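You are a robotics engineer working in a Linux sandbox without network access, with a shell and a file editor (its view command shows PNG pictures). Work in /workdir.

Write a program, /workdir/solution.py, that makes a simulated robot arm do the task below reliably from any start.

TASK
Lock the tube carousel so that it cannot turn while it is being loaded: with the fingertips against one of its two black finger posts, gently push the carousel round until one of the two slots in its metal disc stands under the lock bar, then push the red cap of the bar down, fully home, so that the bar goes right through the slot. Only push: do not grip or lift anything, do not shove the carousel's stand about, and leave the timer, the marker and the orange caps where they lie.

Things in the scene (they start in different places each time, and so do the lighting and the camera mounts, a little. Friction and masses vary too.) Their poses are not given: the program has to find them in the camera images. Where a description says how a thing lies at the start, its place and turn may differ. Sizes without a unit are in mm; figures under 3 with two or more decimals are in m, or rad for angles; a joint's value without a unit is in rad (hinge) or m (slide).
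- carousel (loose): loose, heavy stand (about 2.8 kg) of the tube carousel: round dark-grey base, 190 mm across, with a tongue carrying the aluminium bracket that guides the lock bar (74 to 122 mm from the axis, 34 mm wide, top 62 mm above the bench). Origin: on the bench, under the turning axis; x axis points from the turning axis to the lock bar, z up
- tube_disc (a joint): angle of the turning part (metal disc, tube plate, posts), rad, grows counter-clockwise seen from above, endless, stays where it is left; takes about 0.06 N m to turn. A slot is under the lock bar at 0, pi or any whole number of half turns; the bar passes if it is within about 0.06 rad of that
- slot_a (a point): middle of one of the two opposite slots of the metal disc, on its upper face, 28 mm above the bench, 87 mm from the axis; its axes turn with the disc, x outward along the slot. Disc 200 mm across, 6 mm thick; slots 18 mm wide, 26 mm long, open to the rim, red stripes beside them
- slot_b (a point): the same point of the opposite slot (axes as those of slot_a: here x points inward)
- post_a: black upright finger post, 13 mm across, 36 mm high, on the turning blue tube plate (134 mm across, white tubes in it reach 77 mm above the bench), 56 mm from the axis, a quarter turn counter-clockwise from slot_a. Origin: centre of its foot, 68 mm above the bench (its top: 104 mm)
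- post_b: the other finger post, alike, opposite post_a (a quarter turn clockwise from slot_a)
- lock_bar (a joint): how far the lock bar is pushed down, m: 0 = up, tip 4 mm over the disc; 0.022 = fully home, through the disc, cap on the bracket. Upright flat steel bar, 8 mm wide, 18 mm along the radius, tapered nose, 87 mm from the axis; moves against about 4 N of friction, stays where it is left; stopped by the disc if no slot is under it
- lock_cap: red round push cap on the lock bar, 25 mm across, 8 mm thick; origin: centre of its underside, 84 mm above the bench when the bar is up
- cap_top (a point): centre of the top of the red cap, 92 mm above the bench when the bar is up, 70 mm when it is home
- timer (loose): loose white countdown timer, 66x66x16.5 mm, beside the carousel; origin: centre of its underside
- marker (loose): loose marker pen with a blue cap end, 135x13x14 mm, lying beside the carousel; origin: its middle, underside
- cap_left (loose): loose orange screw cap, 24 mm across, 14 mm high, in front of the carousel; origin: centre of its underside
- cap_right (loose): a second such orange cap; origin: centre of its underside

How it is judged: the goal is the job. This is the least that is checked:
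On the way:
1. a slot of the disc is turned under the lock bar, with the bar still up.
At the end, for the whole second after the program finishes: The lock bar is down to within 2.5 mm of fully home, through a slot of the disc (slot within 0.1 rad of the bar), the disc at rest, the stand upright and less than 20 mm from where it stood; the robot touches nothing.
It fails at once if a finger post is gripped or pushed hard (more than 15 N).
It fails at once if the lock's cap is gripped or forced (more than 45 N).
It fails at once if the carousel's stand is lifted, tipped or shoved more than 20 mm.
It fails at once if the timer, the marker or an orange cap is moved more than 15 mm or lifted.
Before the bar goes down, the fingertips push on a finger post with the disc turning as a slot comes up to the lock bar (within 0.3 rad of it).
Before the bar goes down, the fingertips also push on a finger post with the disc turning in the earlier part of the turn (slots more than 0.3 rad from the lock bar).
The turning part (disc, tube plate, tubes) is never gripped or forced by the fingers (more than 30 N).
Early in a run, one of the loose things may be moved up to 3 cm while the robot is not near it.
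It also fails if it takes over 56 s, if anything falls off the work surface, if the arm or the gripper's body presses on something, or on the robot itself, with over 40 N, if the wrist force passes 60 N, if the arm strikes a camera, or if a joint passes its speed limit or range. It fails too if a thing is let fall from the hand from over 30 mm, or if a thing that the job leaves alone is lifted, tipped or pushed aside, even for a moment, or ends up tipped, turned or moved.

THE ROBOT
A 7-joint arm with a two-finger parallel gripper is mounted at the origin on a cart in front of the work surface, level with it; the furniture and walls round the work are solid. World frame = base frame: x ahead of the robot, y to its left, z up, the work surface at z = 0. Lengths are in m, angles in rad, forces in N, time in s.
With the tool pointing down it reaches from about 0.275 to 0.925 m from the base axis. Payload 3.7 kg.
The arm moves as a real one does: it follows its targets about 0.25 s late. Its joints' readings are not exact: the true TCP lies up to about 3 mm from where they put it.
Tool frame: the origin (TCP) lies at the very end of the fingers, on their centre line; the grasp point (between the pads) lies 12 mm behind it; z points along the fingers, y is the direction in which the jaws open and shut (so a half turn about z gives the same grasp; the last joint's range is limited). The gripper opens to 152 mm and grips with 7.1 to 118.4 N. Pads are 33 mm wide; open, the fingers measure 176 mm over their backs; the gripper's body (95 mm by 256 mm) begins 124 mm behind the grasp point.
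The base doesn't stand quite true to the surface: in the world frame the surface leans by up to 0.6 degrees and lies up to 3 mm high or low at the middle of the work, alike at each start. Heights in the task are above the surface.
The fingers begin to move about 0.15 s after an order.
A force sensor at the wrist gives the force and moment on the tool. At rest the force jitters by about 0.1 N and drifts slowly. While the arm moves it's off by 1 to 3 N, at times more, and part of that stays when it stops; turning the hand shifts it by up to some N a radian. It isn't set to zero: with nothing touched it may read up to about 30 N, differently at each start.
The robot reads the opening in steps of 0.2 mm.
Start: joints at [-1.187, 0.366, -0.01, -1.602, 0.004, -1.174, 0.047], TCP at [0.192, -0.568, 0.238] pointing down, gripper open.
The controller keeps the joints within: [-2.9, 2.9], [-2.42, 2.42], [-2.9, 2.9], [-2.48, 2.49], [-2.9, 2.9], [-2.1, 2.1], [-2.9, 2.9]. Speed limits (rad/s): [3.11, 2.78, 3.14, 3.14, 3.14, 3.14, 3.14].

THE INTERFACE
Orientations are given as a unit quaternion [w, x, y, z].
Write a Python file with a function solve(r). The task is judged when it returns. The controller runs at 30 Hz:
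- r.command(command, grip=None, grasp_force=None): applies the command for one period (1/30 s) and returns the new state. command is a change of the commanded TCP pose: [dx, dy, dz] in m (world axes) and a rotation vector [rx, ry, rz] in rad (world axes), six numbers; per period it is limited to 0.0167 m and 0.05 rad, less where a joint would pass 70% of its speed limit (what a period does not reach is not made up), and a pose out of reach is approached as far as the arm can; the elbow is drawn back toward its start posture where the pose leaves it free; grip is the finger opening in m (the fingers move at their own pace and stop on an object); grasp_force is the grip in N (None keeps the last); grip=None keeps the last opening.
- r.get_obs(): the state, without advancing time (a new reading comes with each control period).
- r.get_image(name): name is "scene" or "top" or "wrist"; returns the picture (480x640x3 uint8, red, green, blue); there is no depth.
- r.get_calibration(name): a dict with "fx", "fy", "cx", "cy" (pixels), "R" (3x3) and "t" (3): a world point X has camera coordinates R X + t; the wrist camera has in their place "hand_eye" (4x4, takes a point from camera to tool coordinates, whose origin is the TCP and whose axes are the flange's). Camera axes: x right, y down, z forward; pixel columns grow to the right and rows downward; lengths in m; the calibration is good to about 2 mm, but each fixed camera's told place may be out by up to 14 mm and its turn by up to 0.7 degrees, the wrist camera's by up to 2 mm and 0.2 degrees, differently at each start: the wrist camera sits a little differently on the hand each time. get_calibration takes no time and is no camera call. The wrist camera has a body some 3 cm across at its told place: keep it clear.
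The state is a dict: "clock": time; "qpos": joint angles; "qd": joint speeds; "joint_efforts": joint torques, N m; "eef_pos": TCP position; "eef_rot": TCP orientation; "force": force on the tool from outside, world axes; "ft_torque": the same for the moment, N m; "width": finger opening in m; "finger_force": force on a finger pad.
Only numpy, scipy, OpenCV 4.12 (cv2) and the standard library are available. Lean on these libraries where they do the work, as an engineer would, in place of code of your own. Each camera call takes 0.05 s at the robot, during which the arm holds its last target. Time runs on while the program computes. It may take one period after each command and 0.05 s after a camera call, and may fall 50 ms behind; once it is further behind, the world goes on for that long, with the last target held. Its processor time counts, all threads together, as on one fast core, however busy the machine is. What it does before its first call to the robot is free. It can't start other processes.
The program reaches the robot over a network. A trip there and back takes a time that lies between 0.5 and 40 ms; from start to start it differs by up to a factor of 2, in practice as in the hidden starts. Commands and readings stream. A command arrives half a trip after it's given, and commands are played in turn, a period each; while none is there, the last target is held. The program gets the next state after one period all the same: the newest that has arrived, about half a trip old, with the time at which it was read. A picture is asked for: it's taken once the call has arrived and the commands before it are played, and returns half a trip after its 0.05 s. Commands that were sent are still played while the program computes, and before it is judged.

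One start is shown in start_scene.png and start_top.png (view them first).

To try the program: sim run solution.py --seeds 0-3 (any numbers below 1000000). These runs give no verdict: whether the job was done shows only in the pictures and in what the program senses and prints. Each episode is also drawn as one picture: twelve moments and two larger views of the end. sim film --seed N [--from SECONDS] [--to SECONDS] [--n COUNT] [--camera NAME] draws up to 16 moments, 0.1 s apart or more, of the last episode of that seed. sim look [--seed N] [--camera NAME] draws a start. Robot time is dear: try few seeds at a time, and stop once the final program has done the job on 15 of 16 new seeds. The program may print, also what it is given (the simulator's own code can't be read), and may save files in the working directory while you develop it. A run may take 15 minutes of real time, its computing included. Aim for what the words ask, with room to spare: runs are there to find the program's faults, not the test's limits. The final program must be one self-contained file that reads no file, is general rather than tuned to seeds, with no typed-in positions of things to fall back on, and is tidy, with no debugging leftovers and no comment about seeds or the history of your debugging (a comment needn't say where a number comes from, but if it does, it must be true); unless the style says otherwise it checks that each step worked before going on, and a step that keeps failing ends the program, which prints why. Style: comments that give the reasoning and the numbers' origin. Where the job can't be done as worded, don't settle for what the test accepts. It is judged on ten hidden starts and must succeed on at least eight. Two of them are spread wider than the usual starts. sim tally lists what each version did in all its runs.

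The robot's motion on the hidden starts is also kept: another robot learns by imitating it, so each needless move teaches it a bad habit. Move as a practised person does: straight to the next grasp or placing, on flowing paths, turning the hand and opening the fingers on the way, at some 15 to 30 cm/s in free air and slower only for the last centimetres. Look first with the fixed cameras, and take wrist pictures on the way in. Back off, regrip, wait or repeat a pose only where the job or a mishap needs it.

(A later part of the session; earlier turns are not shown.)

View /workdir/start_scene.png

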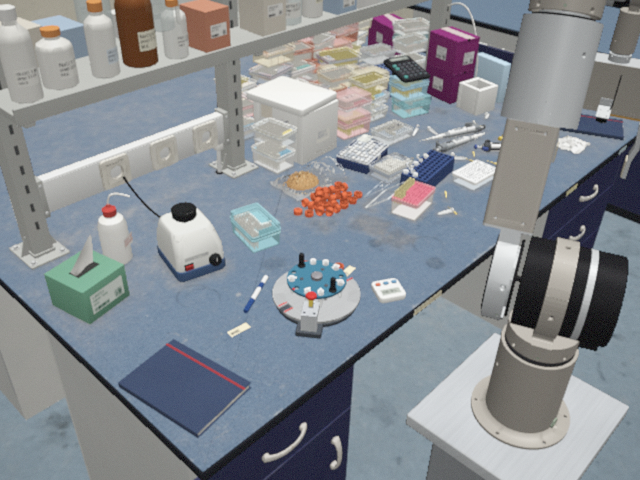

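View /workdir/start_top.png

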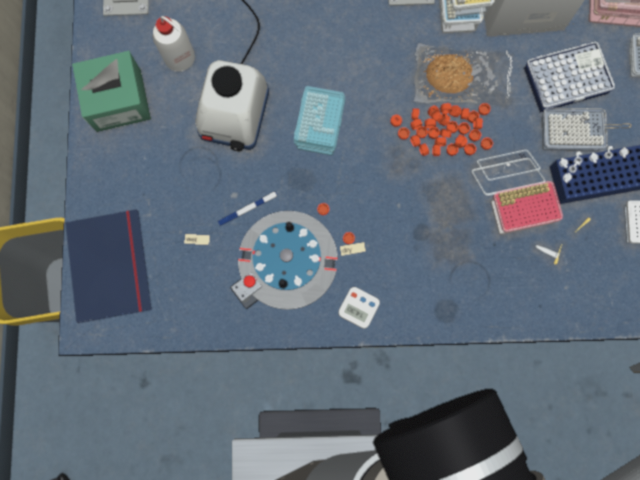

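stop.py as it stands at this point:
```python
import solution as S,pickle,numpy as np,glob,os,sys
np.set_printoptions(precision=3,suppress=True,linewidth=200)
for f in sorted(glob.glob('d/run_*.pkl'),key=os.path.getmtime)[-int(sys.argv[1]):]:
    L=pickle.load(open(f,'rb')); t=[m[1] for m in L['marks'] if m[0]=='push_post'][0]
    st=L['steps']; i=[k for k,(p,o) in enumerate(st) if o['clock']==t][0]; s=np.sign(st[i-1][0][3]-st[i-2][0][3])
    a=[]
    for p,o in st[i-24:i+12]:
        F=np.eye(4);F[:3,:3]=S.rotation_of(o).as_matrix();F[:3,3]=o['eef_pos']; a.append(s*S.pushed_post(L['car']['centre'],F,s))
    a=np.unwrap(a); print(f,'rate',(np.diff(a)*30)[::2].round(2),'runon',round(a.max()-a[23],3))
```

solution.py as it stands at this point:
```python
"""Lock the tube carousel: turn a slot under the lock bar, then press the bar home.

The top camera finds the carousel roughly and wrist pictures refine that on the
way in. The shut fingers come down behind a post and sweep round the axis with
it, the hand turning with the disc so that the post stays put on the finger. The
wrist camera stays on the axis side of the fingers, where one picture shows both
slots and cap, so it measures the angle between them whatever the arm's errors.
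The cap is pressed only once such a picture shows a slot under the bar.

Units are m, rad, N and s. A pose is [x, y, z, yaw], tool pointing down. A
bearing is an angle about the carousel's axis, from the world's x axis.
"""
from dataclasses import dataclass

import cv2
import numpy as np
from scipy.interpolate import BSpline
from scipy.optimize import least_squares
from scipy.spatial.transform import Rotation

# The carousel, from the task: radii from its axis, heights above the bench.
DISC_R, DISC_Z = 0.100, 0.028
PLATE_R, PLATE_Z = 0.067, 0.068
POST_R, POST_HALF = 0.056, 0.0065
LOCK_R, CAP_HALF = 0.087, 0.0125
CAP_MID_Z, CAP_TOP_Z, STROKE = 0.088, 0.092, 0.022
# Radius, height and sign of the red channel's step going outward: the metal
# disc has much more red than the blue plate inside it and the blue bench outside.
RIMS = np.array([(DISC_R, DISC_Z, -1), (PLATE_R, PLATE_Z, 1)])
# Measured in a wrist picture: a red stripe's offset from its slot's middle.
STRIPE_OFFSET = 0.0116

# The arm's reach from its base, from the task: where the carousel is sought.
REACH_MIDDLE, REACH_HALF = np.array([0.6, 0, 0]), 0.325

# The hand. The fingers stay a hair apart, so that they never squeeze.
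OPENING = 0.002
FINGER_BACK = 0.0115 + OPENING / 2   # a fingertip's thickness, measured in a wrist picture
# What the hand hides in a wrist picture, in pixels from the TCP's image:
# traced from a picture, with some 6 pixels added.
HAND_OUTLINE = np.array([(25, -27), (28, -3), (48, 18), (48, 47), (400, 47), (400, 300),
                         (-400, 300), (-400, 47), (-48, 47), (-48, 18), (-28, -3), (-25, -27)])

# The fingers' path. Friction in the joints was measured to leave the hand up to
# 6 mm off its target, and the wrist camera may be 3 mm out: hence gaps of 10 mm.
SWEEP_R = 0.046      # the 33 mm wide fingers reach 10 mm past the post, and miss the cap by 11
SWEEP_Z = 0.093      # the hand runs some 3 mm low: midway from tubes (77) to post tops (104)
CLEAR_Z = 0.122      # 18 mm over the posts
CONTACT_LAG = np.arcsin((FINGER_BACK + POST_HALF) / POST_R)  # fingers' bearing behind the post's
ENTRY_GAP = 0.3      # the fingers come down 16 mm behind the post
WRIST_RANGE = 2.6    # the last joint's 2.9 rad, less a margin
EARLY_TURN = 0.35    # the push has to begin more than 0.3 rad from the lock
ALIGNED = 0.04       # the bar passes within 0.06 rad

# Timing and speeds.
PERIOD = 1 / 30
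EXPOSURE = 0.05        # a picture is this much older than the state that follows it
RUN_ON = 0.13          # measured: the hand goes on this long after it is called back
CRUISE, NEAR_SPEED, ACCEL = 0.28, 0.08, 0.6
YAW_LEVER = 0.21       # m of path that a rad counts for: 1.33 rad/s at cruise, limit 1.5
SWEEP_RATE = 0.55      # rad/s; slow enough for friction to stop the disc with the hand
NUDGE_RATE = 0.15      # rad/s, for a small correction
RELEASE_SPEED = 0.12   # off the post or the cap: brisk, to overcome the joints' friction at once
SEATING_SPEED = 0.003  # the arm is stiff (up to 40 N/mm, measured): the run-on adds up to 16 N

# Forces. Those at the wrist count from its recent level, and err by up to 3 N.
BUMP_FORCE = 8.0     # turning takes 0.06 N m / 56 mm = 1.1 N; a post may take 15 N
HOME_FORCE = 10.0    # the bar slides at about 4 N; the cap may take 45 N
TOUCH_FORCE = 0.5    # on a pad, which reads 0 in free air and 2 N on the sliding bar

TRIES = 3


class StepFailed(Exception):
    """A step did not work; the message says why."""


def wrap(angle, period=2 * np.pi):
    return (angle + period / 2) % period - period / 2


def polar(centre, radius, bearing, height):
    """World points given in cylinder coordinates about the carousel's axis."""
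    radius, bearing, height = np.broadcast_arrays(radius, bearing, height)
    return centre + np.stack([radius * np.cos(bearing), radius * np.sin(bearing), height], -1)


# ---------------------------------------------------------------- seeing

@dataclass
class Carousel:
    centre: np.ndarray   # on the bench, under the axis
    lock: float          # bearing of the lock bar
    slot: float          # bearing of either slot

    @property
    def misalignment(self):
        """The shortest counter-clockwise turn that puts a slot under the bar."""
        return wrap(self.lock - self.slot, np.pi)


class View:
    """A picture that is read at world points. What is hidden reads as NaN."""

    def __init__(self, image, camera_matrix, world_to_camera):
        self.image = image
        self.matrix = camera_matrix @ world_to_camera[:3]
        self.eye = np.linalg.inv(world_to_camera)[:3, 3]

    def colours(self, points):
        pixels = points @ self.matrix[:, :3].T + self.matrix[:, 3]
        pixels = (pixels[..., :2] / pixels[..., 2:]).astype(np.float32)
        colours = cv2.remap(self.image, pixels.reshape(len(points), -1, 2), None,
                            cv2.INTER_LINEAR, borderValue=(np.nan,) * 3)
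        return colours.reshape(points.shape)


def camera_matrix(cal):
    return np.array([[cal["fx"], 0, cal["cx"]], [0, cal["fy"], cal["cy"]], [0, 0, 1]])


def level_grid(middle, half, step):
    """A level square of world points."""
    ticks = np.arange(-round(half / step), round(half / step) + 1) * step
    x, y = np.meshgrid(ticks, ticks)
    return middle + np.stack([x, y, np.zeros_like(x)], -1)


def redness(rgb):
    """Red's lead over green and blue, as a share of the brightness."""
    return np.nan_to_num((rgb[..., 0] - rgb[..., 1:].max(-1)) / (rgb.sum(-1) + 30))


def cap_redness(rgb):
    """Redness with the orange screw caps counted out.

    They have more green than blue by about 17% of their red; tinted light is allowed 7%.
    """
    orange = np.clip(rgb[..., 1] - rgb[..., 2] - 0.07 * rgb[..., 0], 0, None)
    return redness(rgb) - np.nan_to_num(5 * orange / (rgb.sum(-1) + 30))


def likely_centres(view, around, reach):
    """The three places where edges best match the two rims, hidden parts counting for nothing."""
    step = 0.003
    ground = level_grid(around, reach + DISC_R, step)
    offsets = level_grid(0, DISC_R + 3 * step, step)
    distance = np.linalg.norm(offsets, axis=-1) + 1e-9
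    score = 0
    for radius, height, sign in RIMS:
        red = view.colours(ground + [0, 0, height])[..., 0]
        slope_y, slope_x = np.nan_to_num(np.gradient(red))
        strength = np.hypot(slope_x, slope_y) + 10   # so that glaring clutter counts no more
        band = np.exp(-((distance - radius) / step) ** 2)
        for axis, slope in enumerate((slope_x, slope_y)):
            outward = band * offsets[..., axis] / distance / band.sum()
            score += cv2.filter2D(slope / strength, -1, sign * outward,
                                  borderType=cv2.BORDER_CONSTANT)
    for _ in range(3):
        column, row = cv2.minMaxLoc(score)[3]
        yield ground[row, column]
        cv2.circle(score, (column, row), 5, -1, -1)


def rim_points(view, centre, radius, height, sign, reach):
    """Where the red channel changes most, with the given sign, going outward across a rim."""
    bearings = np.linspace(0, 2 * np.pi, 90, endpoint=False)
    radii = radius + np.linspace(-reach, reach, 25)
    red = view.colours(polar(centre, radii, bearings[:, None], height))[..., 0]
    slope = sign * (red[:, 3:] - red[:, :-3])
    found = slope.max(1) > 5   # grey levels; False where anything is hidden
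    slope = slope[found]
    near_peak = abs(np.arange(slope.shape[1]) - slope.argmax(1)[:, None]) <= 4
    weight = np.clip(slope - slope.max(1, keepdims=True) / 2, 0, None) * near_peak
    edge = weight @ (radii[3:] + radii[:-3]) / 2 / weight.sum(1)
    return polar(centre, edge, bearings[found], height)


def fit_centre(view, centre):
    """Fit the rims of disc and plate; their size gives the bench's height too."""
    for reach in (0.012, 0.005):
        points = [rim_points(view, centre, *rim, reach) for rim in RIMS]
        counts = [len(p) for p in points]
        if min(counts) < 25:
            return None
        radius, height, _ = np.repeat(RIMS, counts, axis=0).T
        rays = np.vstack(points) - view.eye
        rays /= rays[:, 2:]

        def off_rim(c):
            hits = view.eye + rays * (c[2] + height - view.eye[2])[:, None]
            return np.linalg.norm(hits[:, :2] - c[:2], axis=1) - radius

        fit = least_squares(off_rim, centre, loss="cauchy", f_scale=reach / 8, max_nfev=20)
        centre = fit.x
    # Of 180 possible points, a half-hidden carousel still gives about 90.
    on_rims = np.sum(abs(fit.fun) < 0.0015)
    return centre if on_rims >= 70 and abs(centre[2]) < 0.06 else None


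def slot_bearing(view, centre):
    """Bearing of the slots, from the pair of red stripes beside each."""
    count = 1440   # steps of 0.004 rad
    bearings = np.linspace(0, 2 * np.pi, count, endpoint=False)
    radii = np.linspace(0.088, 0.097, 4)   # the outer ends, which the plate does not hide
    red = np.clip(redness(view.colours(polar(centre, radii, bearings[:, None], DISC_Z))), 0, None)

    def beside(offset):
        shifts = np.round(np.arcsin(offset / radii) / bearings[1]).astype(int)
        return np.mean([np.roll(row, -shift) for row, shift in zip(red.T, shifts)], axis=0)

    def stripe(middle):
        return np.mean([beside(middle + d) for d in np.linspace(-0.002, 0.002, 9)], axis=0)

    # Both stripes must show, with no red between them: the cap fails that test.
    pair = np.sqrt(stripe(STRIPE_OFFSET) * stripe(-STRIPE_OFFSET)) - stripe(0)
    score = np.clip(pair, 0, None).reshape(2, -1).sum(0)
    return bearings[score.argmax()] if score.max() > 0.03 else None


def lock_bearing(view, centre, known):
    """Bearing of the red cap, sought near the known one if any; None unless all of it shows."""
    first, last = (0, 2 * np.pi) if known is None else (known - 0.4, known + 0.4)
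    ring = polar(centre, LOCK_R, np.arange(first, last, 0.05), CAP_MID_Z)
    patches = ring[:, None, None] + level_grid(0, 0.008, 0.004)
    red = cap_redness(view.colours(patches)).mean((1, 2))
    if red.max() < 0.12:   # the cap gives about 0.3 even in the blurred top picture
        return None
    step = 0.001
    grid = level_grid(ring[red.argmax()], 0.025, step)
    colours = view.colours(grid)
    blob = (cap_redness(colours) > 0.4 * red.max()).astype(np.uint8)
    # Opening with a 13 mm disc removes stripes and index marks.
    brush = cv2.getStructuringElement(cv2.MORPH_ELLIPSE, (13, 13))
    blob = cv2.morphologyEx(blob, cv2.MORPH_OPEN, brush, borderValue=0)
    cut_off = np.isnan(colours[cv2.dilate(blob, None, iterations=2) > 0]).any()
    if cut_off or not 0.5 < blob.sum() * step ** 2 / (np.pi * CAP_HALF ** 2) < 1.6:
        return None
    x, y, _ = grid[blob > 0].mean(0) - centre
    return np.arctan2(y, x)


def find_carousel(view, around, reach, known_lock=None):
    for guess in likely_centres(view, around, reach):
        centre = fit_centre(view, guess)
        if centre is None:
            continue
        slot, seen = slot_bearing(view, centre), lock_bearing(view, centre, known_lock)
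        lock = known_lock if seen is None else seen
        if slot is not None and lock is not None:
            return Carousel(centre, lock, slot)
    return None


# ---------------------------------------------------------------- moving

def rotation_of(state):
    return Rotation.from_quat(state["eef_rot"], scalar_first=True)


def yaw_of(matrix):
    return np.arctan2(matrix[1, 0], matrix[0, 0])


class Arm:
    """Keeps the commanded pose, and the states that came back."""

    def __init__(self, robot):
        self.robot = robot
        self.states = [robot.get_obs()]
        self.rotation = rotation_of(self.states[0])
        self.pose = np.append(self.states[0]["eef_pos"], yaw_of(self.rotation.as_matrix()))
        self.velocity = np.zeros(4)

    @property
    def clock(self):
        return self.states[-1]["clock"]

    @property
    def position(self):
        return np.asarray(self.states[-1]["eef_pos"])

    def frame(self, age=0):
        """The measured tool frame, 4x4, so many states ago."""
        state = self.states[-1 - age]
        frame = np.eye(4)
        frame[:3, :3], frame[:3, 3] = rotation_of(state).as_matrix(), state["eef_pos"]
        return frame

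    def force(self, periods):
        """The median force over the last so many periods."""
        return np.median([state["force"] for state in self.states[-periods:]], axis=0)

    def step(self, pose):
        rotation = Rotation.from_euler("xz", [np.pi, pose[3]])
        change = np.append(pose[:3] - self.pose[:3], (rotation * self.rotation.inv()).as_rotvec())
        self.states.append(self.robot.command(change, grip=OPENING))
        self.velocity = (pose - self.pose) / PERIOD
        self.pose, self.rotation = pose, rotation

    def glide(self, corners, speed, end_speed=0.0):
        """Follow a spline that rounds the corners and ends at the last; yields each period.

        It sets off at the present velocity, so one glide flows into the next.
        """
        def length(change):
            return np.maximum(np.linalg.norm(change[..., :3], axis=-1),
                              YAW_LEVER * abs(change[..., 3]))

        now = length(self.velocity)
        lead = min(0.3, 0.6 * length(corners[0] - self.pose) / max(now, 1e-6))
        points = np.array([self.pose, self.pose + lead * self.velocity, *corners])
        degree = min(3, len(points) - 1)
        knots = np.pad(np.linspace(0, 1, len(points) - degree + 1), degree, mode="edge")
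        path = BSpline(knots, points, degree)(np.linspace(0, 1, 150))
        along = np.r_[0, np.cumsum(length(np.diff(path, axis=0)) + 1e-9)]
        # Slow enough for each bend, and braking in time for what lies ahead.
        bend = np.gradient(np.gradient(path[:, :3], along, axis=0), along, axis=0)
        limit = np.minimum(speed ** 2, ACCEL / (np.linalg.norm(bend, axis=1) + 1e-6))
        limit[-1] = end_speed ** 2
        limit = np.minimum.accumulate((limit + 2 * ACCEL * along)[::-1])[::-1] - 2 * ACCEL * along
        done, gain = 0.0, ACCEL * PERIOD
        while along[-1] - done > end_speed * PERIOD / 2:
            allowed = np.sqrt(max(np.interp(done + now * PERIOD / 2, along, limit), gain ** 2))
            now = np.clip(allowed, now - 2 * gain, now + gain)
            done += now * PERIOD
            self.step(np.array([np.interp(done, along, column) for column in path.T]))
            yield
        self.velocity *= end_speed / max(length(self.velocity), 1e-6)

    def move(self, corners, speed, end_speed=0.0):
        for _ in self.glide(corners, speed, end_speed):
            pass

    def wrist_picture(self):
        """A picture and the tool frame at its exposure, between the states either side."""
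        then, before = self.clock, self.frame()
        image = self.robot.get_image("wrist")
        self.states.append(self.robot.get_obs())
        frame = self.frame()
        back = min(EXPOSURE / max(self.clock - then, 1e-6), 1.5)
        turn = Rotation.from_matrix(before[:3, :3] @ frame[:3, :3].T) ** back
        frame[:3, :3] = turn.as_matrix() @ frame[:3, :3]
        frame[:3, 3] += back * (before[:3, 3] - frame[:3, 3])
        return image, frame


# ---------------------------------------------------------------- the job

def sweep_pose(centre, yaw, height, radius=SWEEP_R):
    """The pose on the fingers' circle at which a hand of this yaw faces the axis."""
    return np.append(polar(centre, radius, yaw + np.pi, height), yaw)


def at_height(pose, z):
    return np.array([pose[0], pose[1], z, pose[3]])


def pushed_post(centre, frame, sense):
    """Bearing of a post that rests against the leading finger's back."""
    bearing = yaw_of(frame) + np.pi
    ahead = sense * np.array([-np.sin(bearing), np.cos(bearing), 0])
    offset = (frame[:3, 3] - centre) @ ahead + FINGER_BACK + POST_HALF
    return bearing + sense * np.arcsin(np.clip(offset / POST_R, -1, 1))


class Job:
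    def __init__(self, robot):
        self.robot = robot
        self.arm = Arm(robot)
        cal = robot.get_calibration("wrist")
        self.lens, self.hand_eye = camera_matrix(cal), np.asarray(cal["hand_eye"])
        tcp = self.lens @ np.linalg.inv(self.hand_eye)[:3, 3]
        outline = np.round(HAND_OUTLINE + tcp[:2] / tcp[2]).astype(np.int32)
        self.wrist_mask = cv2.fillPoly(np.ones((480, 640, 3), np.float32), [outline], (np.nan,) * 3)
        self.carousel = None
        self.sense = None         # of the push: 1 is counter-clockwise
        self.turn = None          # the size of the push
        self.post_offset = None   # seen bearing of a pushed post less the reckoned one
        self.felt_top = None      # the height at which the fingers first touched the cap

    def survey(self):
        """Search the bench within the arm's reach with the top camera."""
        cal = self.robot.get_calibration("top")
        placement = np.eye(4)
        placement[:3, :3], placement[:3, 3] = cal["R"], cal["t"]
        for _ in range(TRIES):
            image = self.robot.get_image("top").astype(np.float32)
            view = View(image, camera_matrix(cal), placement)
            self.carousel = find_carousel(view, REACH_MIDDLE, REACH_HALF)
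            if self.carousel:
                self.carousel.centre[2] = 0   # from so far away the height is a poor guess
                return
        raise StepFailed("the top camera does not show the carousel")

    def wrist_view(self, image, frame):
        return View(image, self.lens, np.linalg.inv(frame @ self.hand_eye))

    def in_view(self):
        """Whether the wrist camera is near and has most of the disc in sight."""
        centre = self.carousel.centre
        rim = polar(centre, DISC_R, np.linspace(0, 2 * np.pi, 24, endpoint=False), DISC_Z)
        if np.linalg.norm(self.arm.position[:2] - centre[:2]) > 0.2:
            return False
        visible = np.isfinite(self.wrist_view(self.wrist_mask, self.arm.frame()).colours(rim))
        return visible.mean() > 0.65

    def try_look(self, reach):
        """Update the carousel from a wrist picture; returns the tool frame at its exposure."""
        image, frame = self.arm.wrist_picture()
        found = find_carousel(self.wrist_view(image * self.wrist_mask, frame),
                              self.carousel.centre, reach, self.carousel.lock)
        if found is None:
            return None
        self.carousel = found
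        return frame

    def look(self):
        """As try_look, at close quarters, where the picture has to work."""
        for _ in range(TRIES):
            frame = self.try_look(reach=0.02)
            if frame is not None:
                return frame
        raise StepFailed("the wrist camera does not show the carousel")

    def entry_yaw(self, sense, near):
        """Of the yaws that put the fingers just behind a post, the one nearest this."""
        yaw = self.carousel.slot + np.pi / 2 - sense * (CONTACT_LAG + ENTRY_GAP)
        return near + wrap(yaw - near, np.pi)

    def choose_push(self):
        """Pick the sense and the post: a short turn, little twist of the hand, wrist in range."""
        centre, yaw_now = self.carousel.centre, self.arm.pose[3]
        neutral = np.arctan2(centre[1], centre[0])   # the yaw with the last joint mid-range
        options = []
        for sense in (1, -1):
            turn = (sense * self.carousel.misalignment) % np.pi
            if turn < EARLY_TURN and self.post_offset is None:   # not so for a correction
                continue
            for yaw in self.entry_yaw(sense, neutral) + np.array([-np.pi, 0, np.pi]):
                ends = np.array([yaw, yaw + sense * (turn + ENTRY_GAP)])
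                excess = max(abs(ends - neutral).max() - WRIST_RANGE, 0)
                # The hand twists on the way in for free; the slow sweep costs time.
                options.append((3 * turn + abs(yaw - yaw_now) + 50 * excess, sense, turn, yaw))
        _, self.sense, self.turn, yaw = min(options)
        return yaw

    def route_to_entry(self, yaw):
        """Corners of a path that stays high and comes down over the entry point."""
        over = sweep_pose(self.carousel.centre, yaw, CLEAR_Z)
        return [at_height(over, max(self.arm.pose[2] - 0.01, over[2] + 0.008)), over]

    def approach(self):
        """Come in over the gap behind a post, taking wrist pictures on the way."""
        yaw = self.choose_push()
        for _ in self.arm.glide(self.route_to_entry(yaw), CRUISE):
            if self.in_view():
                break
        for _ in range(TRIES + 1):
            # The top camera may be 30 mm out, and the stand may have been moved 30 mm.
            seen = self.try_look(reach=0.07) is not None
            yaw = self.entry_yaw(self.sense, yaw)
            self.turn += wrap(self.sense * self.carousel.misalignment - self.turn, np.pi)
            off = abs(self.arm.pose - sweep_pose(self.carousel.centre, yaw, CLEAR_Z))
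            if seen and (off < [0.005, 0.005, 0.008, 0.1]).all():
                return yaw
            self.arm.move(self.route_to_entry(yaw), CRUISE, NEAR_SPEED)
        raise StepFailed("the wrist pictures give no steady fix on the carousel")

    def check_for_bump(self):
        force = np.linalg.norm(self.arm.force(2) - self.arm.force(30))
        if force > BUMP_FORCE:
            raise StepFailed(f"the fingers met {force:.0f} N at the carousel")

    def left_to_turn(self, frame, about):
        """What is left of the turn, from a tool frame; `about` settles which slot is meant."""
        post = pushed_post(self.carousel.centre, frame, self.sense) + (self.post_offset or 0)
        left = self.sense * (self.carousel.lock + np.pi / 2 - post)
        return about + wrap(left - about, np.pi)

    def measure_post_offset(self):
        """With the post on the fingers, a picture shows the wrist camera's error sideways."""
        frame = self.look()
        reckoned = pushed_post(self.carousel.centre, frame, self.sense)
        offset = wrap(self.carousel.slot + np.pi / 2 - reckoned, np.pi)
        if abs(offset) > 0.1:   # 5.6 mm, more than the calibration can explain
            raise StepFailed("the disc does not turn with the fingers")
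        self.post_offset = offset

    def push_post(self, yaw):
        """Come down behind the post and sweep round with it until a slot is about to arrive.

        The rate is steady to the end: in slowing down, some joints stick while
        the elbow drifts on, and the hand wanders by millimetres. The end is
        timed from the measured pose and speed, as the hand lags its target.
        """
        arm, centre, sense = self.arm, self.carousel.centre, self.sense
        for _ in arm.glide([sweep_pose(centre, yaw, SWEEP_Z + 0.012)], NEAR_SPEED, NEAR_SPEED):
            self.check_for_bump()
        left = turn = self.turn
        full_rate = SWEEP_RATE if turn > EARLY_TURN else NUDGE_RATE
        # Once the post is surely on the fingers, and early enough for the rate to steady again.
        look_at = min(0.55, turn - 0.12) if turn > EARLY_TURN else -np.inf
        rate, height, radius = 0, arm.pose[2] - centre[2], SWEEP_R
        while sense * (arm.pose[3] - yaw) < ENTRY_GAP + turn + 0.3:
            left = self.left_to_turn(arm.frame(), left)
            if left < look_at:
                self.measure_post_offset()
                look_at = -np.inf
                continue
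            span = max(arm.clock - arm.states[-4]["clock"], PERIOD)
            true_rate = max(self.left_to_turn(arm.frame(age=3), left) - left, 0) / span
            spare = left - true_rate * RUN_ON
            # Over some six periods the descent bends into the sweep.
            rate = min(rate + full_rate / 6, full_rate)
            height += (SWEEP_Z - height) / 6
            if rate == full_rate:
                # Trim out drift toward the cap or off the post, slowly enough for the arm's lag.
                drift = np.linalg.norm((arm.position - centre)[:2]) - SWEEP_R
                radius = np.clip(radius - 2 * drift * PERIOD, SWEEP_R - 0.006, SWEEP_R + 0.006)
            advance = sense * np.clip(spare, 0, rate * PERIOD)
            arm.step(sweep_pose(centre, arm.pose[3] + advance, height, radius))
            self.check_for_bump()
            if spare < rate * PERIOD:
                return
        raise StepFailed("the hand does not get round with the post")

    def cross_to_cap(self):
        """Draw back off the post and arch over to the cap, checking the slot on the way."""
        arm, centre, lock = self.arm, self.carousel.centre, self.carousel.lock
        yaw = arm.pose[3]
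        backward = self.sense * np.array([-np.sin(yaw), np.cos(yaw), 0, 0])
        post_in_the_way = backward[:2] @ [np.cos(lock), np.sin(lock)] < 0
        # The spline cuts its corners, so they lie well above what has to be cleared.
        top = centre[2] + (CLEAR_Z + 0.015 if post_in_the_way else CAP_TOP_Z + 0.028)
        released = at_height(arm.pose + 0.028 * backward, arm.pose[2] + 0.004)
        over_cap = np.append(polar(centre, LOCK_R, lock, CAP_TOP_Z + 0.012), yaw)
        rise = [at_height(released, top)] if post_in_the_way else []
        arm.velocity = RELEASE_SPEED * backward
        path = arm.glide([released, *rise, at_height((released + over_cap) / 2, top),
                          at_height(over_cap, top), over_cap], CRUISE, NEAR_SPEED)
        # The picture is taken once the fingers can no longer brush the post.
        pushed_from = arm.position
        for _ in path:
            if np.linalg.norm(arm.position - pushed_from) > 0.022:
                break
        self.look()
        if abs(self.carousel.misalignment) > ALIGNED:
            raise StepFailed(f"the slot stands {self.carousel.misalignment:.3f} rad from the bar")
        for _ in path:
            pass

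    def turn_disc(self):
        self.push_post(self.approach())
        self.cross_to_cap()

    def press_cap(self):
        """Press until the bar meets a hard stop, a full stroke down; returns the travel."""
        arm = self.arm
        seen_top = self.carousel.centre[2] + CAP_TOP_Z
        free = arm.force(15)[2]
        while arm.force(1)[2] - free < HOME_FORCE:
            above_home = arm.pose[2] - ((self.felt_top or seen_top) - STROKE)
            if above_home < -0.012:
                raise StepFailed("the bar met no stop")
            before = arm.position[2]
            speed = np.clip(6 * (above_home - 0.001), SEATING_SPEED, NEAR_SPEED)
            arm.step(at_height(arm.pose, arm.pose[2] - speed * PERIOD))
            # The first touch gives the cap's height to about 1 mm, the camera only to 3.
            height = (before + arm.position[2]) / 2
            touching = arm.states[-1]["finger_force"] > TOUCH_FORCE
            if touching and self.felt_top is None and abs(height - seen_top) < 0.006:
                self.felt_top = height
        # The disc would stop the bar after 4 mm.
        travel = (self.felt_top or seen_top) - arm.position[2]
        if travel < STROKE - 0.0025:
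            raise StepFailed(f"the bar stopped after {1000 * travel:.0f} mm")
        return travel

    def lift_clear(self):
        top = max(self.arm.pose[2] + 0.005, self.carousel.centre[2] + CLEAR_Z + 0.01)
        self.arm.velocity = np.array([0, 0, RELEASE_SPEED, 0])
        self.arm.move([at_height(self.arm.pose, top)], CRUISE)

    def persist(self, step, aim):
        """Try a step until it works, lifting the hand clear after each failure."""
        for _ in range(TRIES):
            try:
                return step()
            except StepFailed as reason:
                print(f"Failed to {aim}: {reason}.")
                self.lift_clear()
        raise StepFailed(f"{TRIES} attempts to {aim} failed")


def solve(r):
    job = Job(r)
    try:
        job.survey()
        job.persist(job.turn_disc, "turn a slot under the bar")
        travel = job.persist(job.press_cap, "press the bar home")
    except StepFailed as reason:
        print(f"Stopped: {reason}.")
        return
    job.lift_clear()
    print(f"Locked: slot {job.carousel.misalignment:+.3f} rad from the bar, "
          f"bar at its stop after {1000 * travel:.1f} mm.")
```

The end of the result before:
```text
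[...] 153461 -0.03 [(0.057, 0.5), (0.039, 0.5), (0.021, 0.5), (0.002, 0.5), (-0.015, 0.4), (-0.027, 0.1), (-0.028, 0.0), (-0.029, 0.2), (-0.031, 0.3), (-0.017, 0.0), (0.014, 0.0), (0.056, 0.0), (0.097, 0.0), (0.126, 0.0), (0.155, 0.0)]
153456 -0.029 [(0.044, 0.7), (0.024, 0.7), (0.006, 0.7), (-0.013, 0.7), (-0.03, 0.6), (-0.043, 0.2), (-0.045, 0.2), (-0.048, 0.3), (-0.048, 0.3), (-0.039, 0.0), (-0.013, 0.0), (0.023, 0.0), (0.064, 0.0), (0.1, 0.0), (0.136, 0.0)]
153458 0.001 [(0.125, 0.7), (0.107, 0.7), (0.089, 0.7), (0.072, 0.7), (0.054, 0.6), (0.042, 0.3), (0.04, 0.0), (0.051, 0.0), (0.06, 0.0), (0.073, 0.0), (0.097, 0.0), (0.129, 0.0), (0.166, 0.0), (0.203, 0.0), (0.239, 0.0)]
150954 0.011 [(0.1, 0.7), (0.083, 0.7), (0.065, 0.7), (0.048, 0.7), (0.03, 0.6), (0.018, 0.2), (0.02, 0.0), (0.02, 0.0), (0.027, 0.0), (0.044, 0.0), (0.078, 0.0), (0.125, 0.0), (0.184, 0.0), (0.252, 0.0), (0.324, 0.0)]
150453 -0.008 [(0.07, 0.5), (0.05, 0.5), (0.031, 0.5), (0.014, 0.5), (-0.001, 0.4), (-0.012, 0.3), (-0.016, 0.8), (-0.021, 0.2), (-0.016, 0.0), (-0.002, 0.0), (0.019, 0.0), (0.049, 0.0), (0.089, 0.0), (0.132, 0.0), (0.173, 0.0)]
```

```bash
cd /workdir; sed -i 's/^RUN_ON = 0.13 /RUN_ON = 0.15 /; s/the run-on adds up to 16 N/the run-on adds up to 18 N/' solution.py; md5sum solution.py; sim run solution.py --seeds 1000-1007
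```

```text
a99b199cf10ae77140487210654cf31c  solution.py
seed 1000: ran (11.38 s)
  peaks (forces smoothed over 0.04 s; joint_speed as a share of its limit): {'wrist_N': 14.68, 'joint_speed': 0.23}
  printed:
    Locked: slot -0.002 rad from the bar, bar at its stop after 22.9 mm.
seed 1001: ran (9.87 s)
  peaks (forces smoothed over 0.04 s; joint_speed as a share of its limit): {'wrist_N': 18.86, 'joint_speed': 0.16}
  printed:
    Locked: slot -0.003 rad from the bar, bar at its stop after 21.4 mm.
seed 1002: ran (12.1 s)
  peaks (forces smoothed over 0.04 s; joint_speed as a share of its limit): {'wrist_N': 16.98, 'joint_speed': 0.17}
  printed:
    Locked: slot -0.013 rad from the bar, bar at its stop after 23.2 mm.
seed 1003: ran (10.74 s)
  peaks (forces smoothed over 0.04 s; joint_speed as a share of its limit): {'wrist_N': 14.47, 'joint_speed': 0.19}
  printed:
    Locked: slot +0.026 rad from the bar, bar at its stop after 23.6 mm.
seed 1004: ran (11.21 s)
  peaks (forces smoothed over 0.04 s; joint_speed as a share of its limit): {'wrist_N': 15.17, 'joint_speed': 0.19}
  printed:
    Locked: slot +0.008 rad from the bar, bar at its stop after 22.0 mm.
seed 1005: ran (10.44 s)
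  peaks (forces smoothed over 0.04 s; joint_speed as a share of its limit): {'wrist_N': 14.73, 'joint_speed': 0.19}
  printed:
    Locked: slot -0.024 rad from the bar, bar at its stop after 22.5 mm.
seed 1006: ran (10.56 s)
  peaks (forces smoothed over 0.04 s; joint_speed as a share of its limit): {'wrist_N': 16.08, 'joint_speed': 0.26}
  printed:
    Locked: slot -0.011 rad from the bar, bar at its stop after 21.3 mm.
seed 1007: ran (17.33 s)
  peaks (forces smoothed over 0.04 s; joint_speed as a share of its limit): {'wrist_N': 18.38, 'joint_speed': 0.42}
  printed:
    Failed to turn a slot under the bar: the slot stands -0.067 rad from the bar.
    Locked: slot -0.019 rad from the bar, bar at its stop after 22.7 mm.
seed 1000 drawn, picture: /workdir/pics/film_23_1000.png
seed 1001 drawn, picture: /workdir/pics/film_23_1001.png
seed 1002 drawn, picture: /workdir/pics/film_23_1002.png
seed 1003 drawn, picture: /workdir/pics/film_23_1003.png
seed 1004 drawn, picture: /workdir/pics/film_23_1004.png
seed 1005 drawn, picture: /workdir/pics/film_23_1005.png
seed 1006 drawn, picture: /workdir/pics/film_23_1006.png
seed 1007 drawn, picture: /workdir/pics/film_23_1007.png
8 run
```

```bash
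cd /workdir; cat solution.py tail.py > dbg.py; sim run dbg.py --seeds 1007; python3 stop.py 1; python3 - <<'E'
import solution as S,pickle,numpy as np,glob,os
np.set_printoptions(precision=3,suppress=True,linewidth=200)
f=sorted(glob.glob('d/run_*.pkl'),key=os.path.getmtime)[-1]
L=pickle.load(open(f,'rb')); t=[m[1] for m in L['marks'] if m[0]=='push_post'][0]
st=L['steps']; i=[k for k,(p,o) in enumerate(st) if o['clock']==t][0]; s=np.sign(st[i-1][0][3]-st[i-2][0][3])
for p,o in st[i-40:i+20]:
    F=np.eye(4);F[:3,:3]=S.rotation_of(o).as_matrix();F[:3,3]=o['eef_pos']
    print('%.2f %.3f %.1f'%(o['clock'],s*S.wrap(L['car']['lock']+np.pi/2-S.pushed_post(L['car']['centre'],F,s),np.pi),o['finger_force']),p,o['eef_pos'],o['qd'])
E
```

View /workdir/pics/film_23_1007.png

```text
seed 1007: ran (17.72 s)
  peaks (forces smoothed over 0.04 s; joint_speed as a share of its limit): {'wrist_N': 18.38, 'joint_speed': 0.42}
  printed:
    survey 0.0 Carousel(centre=array([0.4689, 0.1225, 0.    ]), lock=np.float64(-2.0244715352245928), slot=np.float64(2.871066619530672)) 1.388
    choose_push 0.0 sense 1 yaw 0.65 near=True
      look t=2.55 tcp=[ 0.3826 -0.0542  0.2001] c=[0.4796 0.131  0.0023] lock=-2.029 seen=True mis=1.392 bias=-0.516
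      look t=3.27 tcp=[0.4328 0.0912 0.152 ] c=[0.4787 0.1311 0.0014] lock=-2.029 seen=False mis=1.387 bias=0.216
    approach 3.27 
      look t=6.11 tcp=[0.4881 0.0897 0.0922] c=[0.4765 0.1298 0.0012] lock=-2.021 seen=True mis=0.531 bias=-0.044
    push_post 7.14 
      look t=7.71 tcp=[0.4901 0.0788 0.104 ] c=[0.475  0.1281 0.0018] lock=-2.026 seen=True mis=-0.067 bias=0.444
    Failed to turn a slot under the bar: the slot stands -0.067 rad from the bar.
    lift_clear 7.94 
    choose_push 7.94 sense -1 yaw 0.26 near=True
      look t=8.04 tcp=[0.457  0.0589 0.1262] c=[0.476  0.1284 0.0014] lock=-2.026 seen=False mis=-0.063 bias=1.374
      look t=10.20 tcp=[0.429  0.1115 0.1301] c=[0.4791 0.1308 0.0014] lock=-2.028 seen=True mis=-0.069 bias=0.409
    approach 10.2 
    push_post 12.87 
      look t=13.39 tcp=[0.4356 0.106  0.1044] c=[0.4799 0.1302 0.0015] lock=-2.030 seen=True mis=-0.019 bias=0.517
    cross_to_cap 13.62 
    press_cap 15.53 short 0.0012 felt 0.09539163636409596
    lift_clear 16.02 
    Locked: slot -0.019 rad from the bar, bar at its stop after 22.7 mm.
    j7 range -2.31 0.33
    d/run_154232.pkl
seed 1007 drawn, picture: /workdir/pics/film_24_1007.png
1 run
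d/run_154232.pkl rate [ 0.47  0.51  0.52  0.52  0.5   0.46  0.43  0.39  0.38  0.34  0.31  0.53  0.64  0.58  0.17 -0.04 -1.16 -1.73] runon 0.103
5.74 0.730 0.5 [0.491 0.085 0.094 1.832] [0.48  0.089 0.092] [ 0.002  0.036 -0.004  0.057 -0.005 -0.023 -0.566]
5.78 0.711 0.5 [0.492 0.085 0.094 1.851] [0.481 0.089 0.092] [ 0.001  0.036 -0.003  0.059 -0.007 -0.022 -0.565]
5.81 0.690 0.5 [0.493 0.085 0.094 1.869] [0.482 0.089 0.092] [-0.     0.036 -0.002  0.056 -0.01  -0.023 -0.565]
5.84 0.670 0.5 [0.494 0.085 0.094 1.887] [0.483 0.089 0.092] [-0.005  0.037 -0.003  0.056 -0.008 -0.022 -0.562]
5.88 0.650 0.6 [0.495 0.085 0.094 1.906] [0.483 0.089 0.092] [-0.011  0.037  0.     0.057 -0.001 -0.022 -0.565]
5.91 0.630 0.7 [0.495 0.086 0.094 1.924] [0.484 0.09  0.092] [-0.011  0.036 -0.     0.059  0.001 -0.023 -0.563]
5.94 0.610 0.8 [0.496 0.086 0.094 1.942] [0.485 0.09  0.092] [-0.011  0.036 -0.     0.059 -0.002 -0.025 -0.558]
5.97 0.591 0.8 [0.497 0.086 0.094 1.961] [0.486 0.09  0.092] [-0.01   0.037  0.001  0.06  -0.001 -0.027 -0.56 ]
6.01 0.571 0.8 [0.498 0.086 0.094 1.979] [0.487 0.09  0.092] [-0.01   0.036  0.     0.059  0.    -0.026 -0.559]
6.04 0.551 0.8 [0.499 0.086 0.094 1.997] [0.488 0.09  0.092] [-0.008  0.038  0.001  0.059 -0.001 -0.027 -0.557]
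6.14 0.490 0.7 [0.5   0.086 0.094 2.016] [0.49  0.089 0.092] [-0.007  0.038 -0.001  0.061 -0.015 -0.023 -0.517]
6.17 0.471 0.7 [0.501 0.086 0.094 2.034] [0.491 0.089 0.092] [-0.006  0.034  0.002  0.056 -0.012 -0.019 -0.449]
6.21 0.454 0.6 [0.502 0.087 0.094 2.052] [0.492 0.089 0.092] [-0.004  0.032 -0.001  0.049 -0.01  -0.018 -0.414]
6.24 0.439 0.7 [0.503 0.087 0.094 2.071] [0.493 0.09  0.092] [-0.003  0.029  0.002  0.045 -0.008 -0.02  -0.41 ]
6.28 0.425 0.7 [0.504 0.087 0.094 2.089] [0.493 0.09  0.092] [-0.003  0.027 -0.002  0.045 -0.009 -0.023 -0.418]
6.31 0.413 0.8 [0.505 0.088 0.094 2.107] [0.494 0.09  0.092] [-0.004  0.028 -0.001  0.046 -0.008 -0.023 -0.434]
6.34 0.398 0.8 [0.505 0.088 0.094 2.126] [0.495 0.09  0.092] [-0.001  0.033 -0.002  0.049 -0.009 -0.021 -0.45 ]
6.38 0.382 0.8 [0.506 0.088 0.094 2.144] [0.495 0.09  0.092] [-0.     0.033 -0.001  0.052 -0.012 -0.026 -0.465]
6.41 0.366 0.8 [0.507 0.089 0.094 2.162] [0.496 0.09  0.092] [-0.001  0.034  0.001  0.054 -0.011 -0.023 -0.478]
6.44 0.349 0.8 [0.508 0.089 0.094 2.181] [0.497 0.09  0.092] [-0.001  0.033 -0.001  0.057 -0.014 -0.023 -0.487]
6.47 0.331 0.8 [0.509 0.09  0.094 2.199] [0.498 0.09  0.092] [-0.     0.036  0.     0.055 -0.012 -0.022 -0.497]
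6.51 0.314 0.8 [0.509 0.09  0.094 2.217] [0.499 0.09  0.092] [-0.002  0.036  0.001  0.059 -0.014 -0.024 -0.501]
6.54 0.297 0.7 [0.51  0.091 0.094 2.236] [0.499 0.09  0.092] [-0.     0.037  0.002  0.058 -0.013 -0.027 -0.508]
6.58 0.280 0.7 [0.511 0.092 0.094 2.254] [0.5   0.09  0.092] [-0.001  0.038  0.001  0.058 -0.016 -0.025 -0.513]
6.61 0.263 0.7 [0.512 0.092 0.094 2.272] [0.501 0.09  0.092] [-0.     0.038 -0.001  0.059 -0.014 -0.024 -0.513]
6.64 0.246 0.7 [0.512 0.093 0.094 2.291] [0.502 0.09  0.092] [ 0.     0.037  0.     0.059 -0.014 -0.026 -0.515]
6.67 0.230 0.7 [0.513 0.093 0.094 2.309] [0.503 0.09  0.092] [ 0.001  0.036 -0.001  0.059 -0.015 -0.023 -0.515]
6.71 0.215 0.7 [0.514 0.094 0.094 2.327] [0.504 0.09  0.092] [ 0.002  0.035  0.001  0.057 -0.015 -0.024 -0.515]
6.74 0.200 0.7 [0.514 0.095 0.094 2.346] [0.504 0.091 0.092] [ 0.001  0.035 -0.002  0.056 -0.015 -0.024 -0.513]
6.78 0.185 0.7 [0.515 0.096 0.094 2.364] [0.505 0.091 0.092] [-0.     0.033  0.001  0.055 -0.016 -0.024 -0.513]
6.81 0.171 0.7 [0.515 0.096 0.094 2.382] [0.506 0.091 0.092] [ 0.     0.033  0.     0.055 -0.013 -0.023 -0.513]
6.84 0.157 0.7 [0.516 0.097 0.094 2.401] [0.507 0.091 0.092] [ 0.     0.033  0.002  0.052 -0.015 -0.023 -0.512]
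6.88 0.144 0.7 [0.516 0.098 0.094 2.419] [0.508 0.091 0.092] [ 0.003  0.033 -0.     0.05  -0.014 -0.022 -0.513]
6.91 0.131 0.7 [0.517 0.099 0.094 2.437] [0.508 0.091 0.092] [ 0.001  0.03  -0.001  0.051 -0.016 -0.022 -0.507]
6.94 0.120 0.7 [0.517 0.1   0.094 2.456] [0.509 0.091 0.092] [-0.     0.03   0.     0.047 -0.015 -0.019 -0.507]
6.97 0.108 0.7 [0.517 0.101 0.094 2.474] [0.51  0.091 0.092] [ 0.001  0.028  0.     0.047 -0.015 -0.019 -0.508]
7.01 0.098 0.7 [0.518 0.102 0.094 2.492] [0.51  0.091 0.092] [-0.001  0.027  0.     0.045 -0.015 -0.019 -0.505]
7.04 0.087 0.8 [0.518 0.103 0.094 2.511] [0.511 0.091 0.092] [ 0.     0.028  0.011  0.042 -0.016 -0.024 -0.504]
7.08 0.074 0.8 [0.518 0.103 0.094 2.529] [0.511 0.091 0.092] [ 0.016  0.025  0.015  0.039 -0.018 -0.018 -0.499]
7.11 0.057 0.7 [0.518 0.104 0.094 2.547] [0.512 0.092 0.092] [ 0.022  0.023  0.015  0.039 -0.021 -0.009 -0.498]
7.14 0.037 0.6 [0.518 0.105 0.094 2.553] [0.513 0.093 0.092] [ 0.029  0.022  0.015  0.04  -0.02  -0.003 -0.497]
7.17 0.016 0.5 [0.515 0.101 0.094 2.553] [0.513 0.093 0.092] [ 0.029  0.021  0.013  0.038 -0.017 -0.007 -0.498]
7.21 -0.003 0.5 [0.512 0.097 0.095 2.553] [0.514 0.094 0.092] [ 0.034  0.019  0.013  0.035 -0.012 -0.009 -0.476]
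7.24 -0.023 0.4 [0.509 0.092 0.095 2.553] [0.514 0.095 0.092] [ 0.035  0.016  0.003  0.025  0.001 -0.001 -0.447]
7.28 -0.036 0.2 [0.506 0.088 0.096 2.553] [0.515 0.096 0.092] [ 0.03   0.002 -0.001  0.002  0.002  0.    -0.417]
7.31 -0.042 0.8 [0.504 0.085 0.098 2.553] [0.514 0.096 0.092] [ 0.016 -0.001 -0.002  0.004 -0.003  0.004 -0.392]
7.34 -0.046 0.2 [0.501 0.083 0.1   2.553] [0.514 0.096 0.092] [ 0.003 -0.     0.002 -0.002  0.    -0.003 -0.377]
7.38 -0.045 0.0 [0.497 0.08  0.103 2.553] [0.514 0.096 0.092] [ 0.001 -0.002 -0.03  -0.001 -0.     0.    -0.359]
7.41 -0.029 0.0 [0.492 0.077 0.106 2.553] [0.514 0.095 0.092] [-0.003 -0.019 -0.068 -0.038  0.001 -0.003 -0.336]
7.44 0.009 0.0 [0.487 0.075 0.109 2.553] [0.513 0.093 0.092] [ 0.001 -0.057 -0.101 -0.085  0.06  -0.    -0.321]
7.47 0.060 0.0 [0.481 0.072 0.112 2.553] [0.511 0.091 0.093] [-0.001 -0.105 -0.124 -0.121  0.102 -0.001 -0.305]
7.51 0.118 0.0 [0.475 0.069 0.115 2.553] [0.508 0.089 0.093] [-0.    -0.152 -0.134 -0.144  0.127 -0.003 -0.303]
7.54 0.178 0.0 [0.469 0.066 0.117 2.553] [0.505 0.087 0.095] [ 0.001 -0.21  -0.141 -0.17   0.159  0.001 -0.294]
7.58 0.242 0.0 [0.463 0.063 0.119 2.553] [0.502 0.085 0.097] [-0.001 -0.268 -0.144 -0.189  0.173 -0.032 -0.287]
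7.61 0.320 0.0 [0.458 0.061 0.119 2.553] [0.497 0.083 0.099] [-0.001 -0.317 -0.149 -0.215  0.177 -0.073 -0.284]
7.64 0.408 0.0 [0.454 0.059 0.119 2.553] [0.493 0.08  0.102] [ 0.    -0.354 -0.154 -0.239  0.175 -0.079 -0.276]
7.74 0.712 0.0 [0.454 0.059 0.124 2.553] [0.477 0.072 0.112] [ 0.001 -0.352 -0.16  -0.263  0.146 -0.032 -0.229]
7.78 0.820 0.0 [0.454 0.059 0.127 2.553] [0.473 0.069 0.114] [-0.    -0.312 -0.149 -0.238  0.126 -0.025 -0.196]
7.81 0.925 0.0 [0.454 0.059 0.13  2.553] [0.469 0.067 0.117] [ 0.001 -0.26  -0.13  -0.197  0.108 -0.029 -0.168]
7.84 1.021 0.0 [0.454 0.059 0.132 2.553] [0.465 0.065 0.118] [-0.002 -0.213 -0.112 -0.139  0.101 -0.055 -0.15 ]
```

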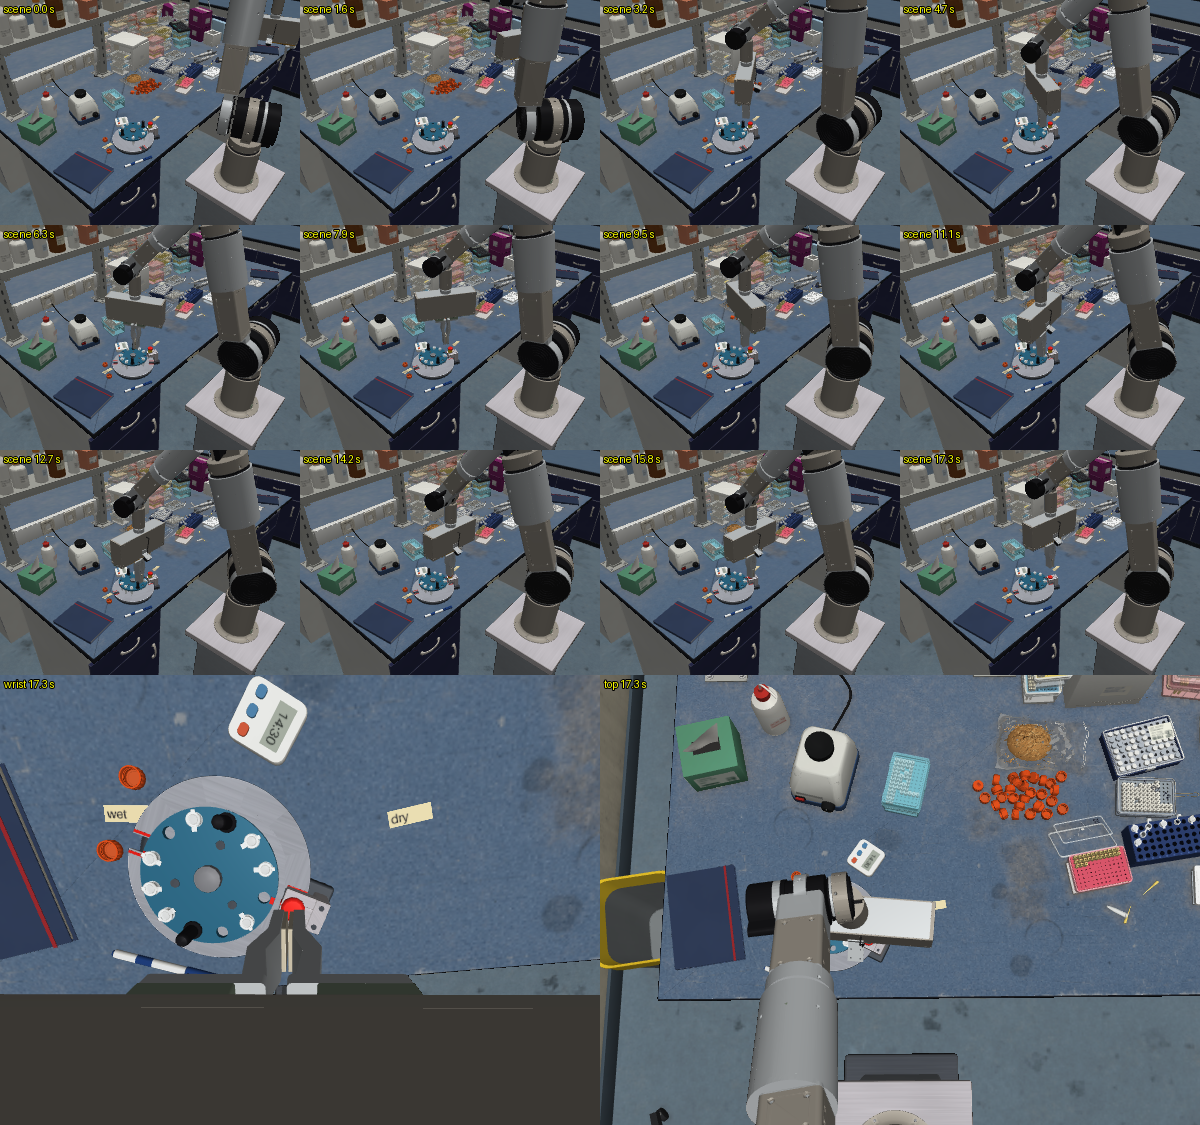

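```bash
cd /workdir; python3 - <<'E'
import solution as S,pickle,numpy as np,glob,os
np.set_printoptions(precision=3,suppress=True,linewidth=200)
E=[]
for f in sorted(glob.glob('d/run_*.pkl'),key=os.path.getmtime)[1:]:
    L=pickle.load(open(f,'rb')); t=[m[1] for m in L['marks'] if m[0]=='push_post'][0]; ta=[m[1] for m in L['marks'] if m[0]=='approach'][0]
    st=[x for x in L['steps'] if ta+1.0<x[1]['clock']<=t+.1]; s=np.sign(st[3][0][3]-st[2][0][3]); a=[];T=[]
    tp=[p[2] for p in L['pics'] if ta+.2<p[2]<t][0]
    for p,o in st:
        F=np.eye(4);F[:3,:3]=S.rotation_of(o).as_matrix();F[:3,3]=o['eef_pos']; a.append(s*S.pushed_post(L['car']['centre'],F,s)); T.append(o['clock'])
    a=np.unwrap(a);T=np.array(T)
    for i in range(3,len(a)-5):
        if tp-.25<T[i]<tp+.42: continue
        E.append(((a[i]-a[i-3])/(T[i]-T[i-3]),a[i+5]-a[i]))
    print(f[-10:-4],'rate after picture',np.interp(tp+np.arange(.1,.65,.08),T[3:],(a[3:]-a[:-3])/(T[3:]-T[:-3])))
E=np.array(E)
for w in (0,.3,.5,.7,1):
    e=E[:,1]-(w*E[:,0]+(1-w)*.55)/6; print(w,len(e),e.std().round(4),np.percentile(e,[0,1,99,100]))
E
```

```text
149331 rate after picture [0.55  0.409 0.406 0.471 0.508 0.529 0.537]
149335 rate after picture [0.458 0.373 0.391 0.44  0.473 0.496 0.509]
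149340 rate after picture [0.587 0.437 0.446 0.506 0.55  0.562 0.557]
150443 rate after picture [0.568 0.453 0.385 0.438 0.498 0.521 0.527]
150446 rate after picture [0.525 0.433 0.461 0.495 0.531 0.561 0.574]
150453 rate after picture [0.504 0.389 0.371 0.41  0.431 0.454 0.559]
150954 rate after picture [0.481 0.38  0.398 0.44  0.477 0.498 0.511]
151102 rate after picture [0.518 0.4   0.389 0.449 0.504 0.521 0.529]
151261 rate after picture [0.535 0.438 0.436 0.491 0.528 0.546 0.556]
153456 rate after picture [0.564 0.448 0.432 0.508 0.553 0.573 0.588]
153458 rate after picture [0.491 0.399 0.408 0.448 0.481 0.498 0.519]
153461 rate after picture [0.5   0.391 0.393 0.449 0.499 0.514 0.523]
154232 rate after picture [0.583 0.439 0.426 0.492 0.522 0.51  0.492]
0 595 0.0083 [-0.035 -0.024  0.013  0.019]
0.3 595 0.0071 [-0.028 -0.021  0.015  0.019]
0.5 595 0.0068 [-0.03  -0.021  0.018  0.024]
0.7 595 0.007 [-0.034 -0.018  0.022  0.03 ]
1 595 0.0082 [-0.042 -0.019  0.028  0.041]
```

```bash
cd /workdir; python3 - <<'E'
s=open('solution.py').read()
def rep(a,b):
    global s
    assert s.count(a)==1,a
    s=s.replace(a,b)
rep('''        # Once the post is surely on the fingers, and early enough for the rate to steady again.
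        look_at = min(0.55, turn - 0.12)''','''        # Look with the post surely on the fingers, and late, as the camera's error turns with
        # the hand; but the pause upsets the rate for 0.25 rad, and the run-on takes 0.1 more.
        look_at = min(0.35, turn - 0.12)''')
rep('''            spare = left - true_rate * RUN_ON
''','''            # A stuck joint may stay stuck or break loose, so expect the mean of the two rates.
            spare = left - (true_rate + rate) / 2 * RUN_ON
''')
rep("ALIGNED = 0.04       # the bar passes within 0.06 rad","ALIGNED = 0.045      # the bar passes within 0.06 rad, and a picture is good to about 0.01")
open('solution.py','w').write(s)
E
md5sum solution.py; sim run solution.py --seeds 2000-2007 | grep -v printed:
```

```text
208808f990dd9ccbd3ca4b3822ffe1db  solution.py
seed 2000: ran (11.51 s)
  peaks (forces smoothed over 0.04 s; joint_speed as a share of its limit): {'wrist_N': 15.97, 'joint_speed': 0.23}
    Locked: slot +0.011 rad from the bar, bar at its stop after 22.0 mm.
seed 2001: ran (11.14 s)
  peaks (forces smoothed over 0.04 s; joint_speed as a share of its limit): {'wrist_N': 22.09, 'joint_speed': 0.16}
    Locked: slot +0.000 rad from the bar, bar at its stop after 21.0 mm.
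seed 2002: ran (11.47 s)
  peaks (forces smoothed over 0.04 s; joint_speed as a share of its limit): {'wrist_N': 12.69, 'joint_speed': 0.19}
    Locked: slot -0.020 rad from the bar, bar at its stop after 23.3 mm.
seed 2003: ran (9.21 s)
  peaks (forces smoothed over 0.04 s; joint_speed as a share of its limit): {'wrist_N': 25.53, 'joint_speed': 0.2}
    Locked: slot +0.005 rad from the bar, bar at its stop after 21.1 mm.
seed 2004: ran (11.5 s)
  peaks (forces smoothed over 0.04 s; joint_speed as a share of its limit): {'wrist_N': 15.46, 'joint_speed': 0.19}
    Locked: slot -0.012 rad from the bar, bar at its stop after 22.9 mm.
seed 2005: ran (9.82 s)
  peaks (forces smoothed over 0.04 s; joint_speed as a share of its limit): {'wrist_N': 13.96, 'joint_speed': 0.16}
    Locked: slot +0.013 rad from the bar, bar at its stop after 22.3 mm.
seed 2006: ran (11.13 s)
  peaks (forces smoothed over 0.04 s; joint_speed as a share of its limit): {'wrist_N': 16.19, 'joint_speed': 0.17}
    Locked: slot -0.018 rad from the bar, bar at its stop after 21.6 mm.
seed 2007: ran (11.33 s)
  peaks (forces smoothed over 0.04 s; joint_speed as a share of its limit): {'wrist_N': 17.38, 'joint_speed': 0.17}
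    Locked: slot -0.017 rad from the bar, bar at its stop after 21.1 mm.
seed 2000 drawn, picture: /workdir/pics/film_32_2000.png
seed 2001 drawn, picture: /workdir/pics/film_32_2001.png
seed 2002 drawn, picture: /workdir/pics/film_32_2002.png
seed 2003 drawn, picture: /workdir/pics/film_32_2003.png
seed 2004 drawn, picture: /workdir/pics/film_32_2004.png
seed 2005 drawn, picture: /workdir/pics/film_32_2005.png
seed 2006 drawn, picture: /workdir/pics/film_32_2006.png
seed 2007 drawn, picture: /workdir/pics/film_32_2007.png
8 run
```

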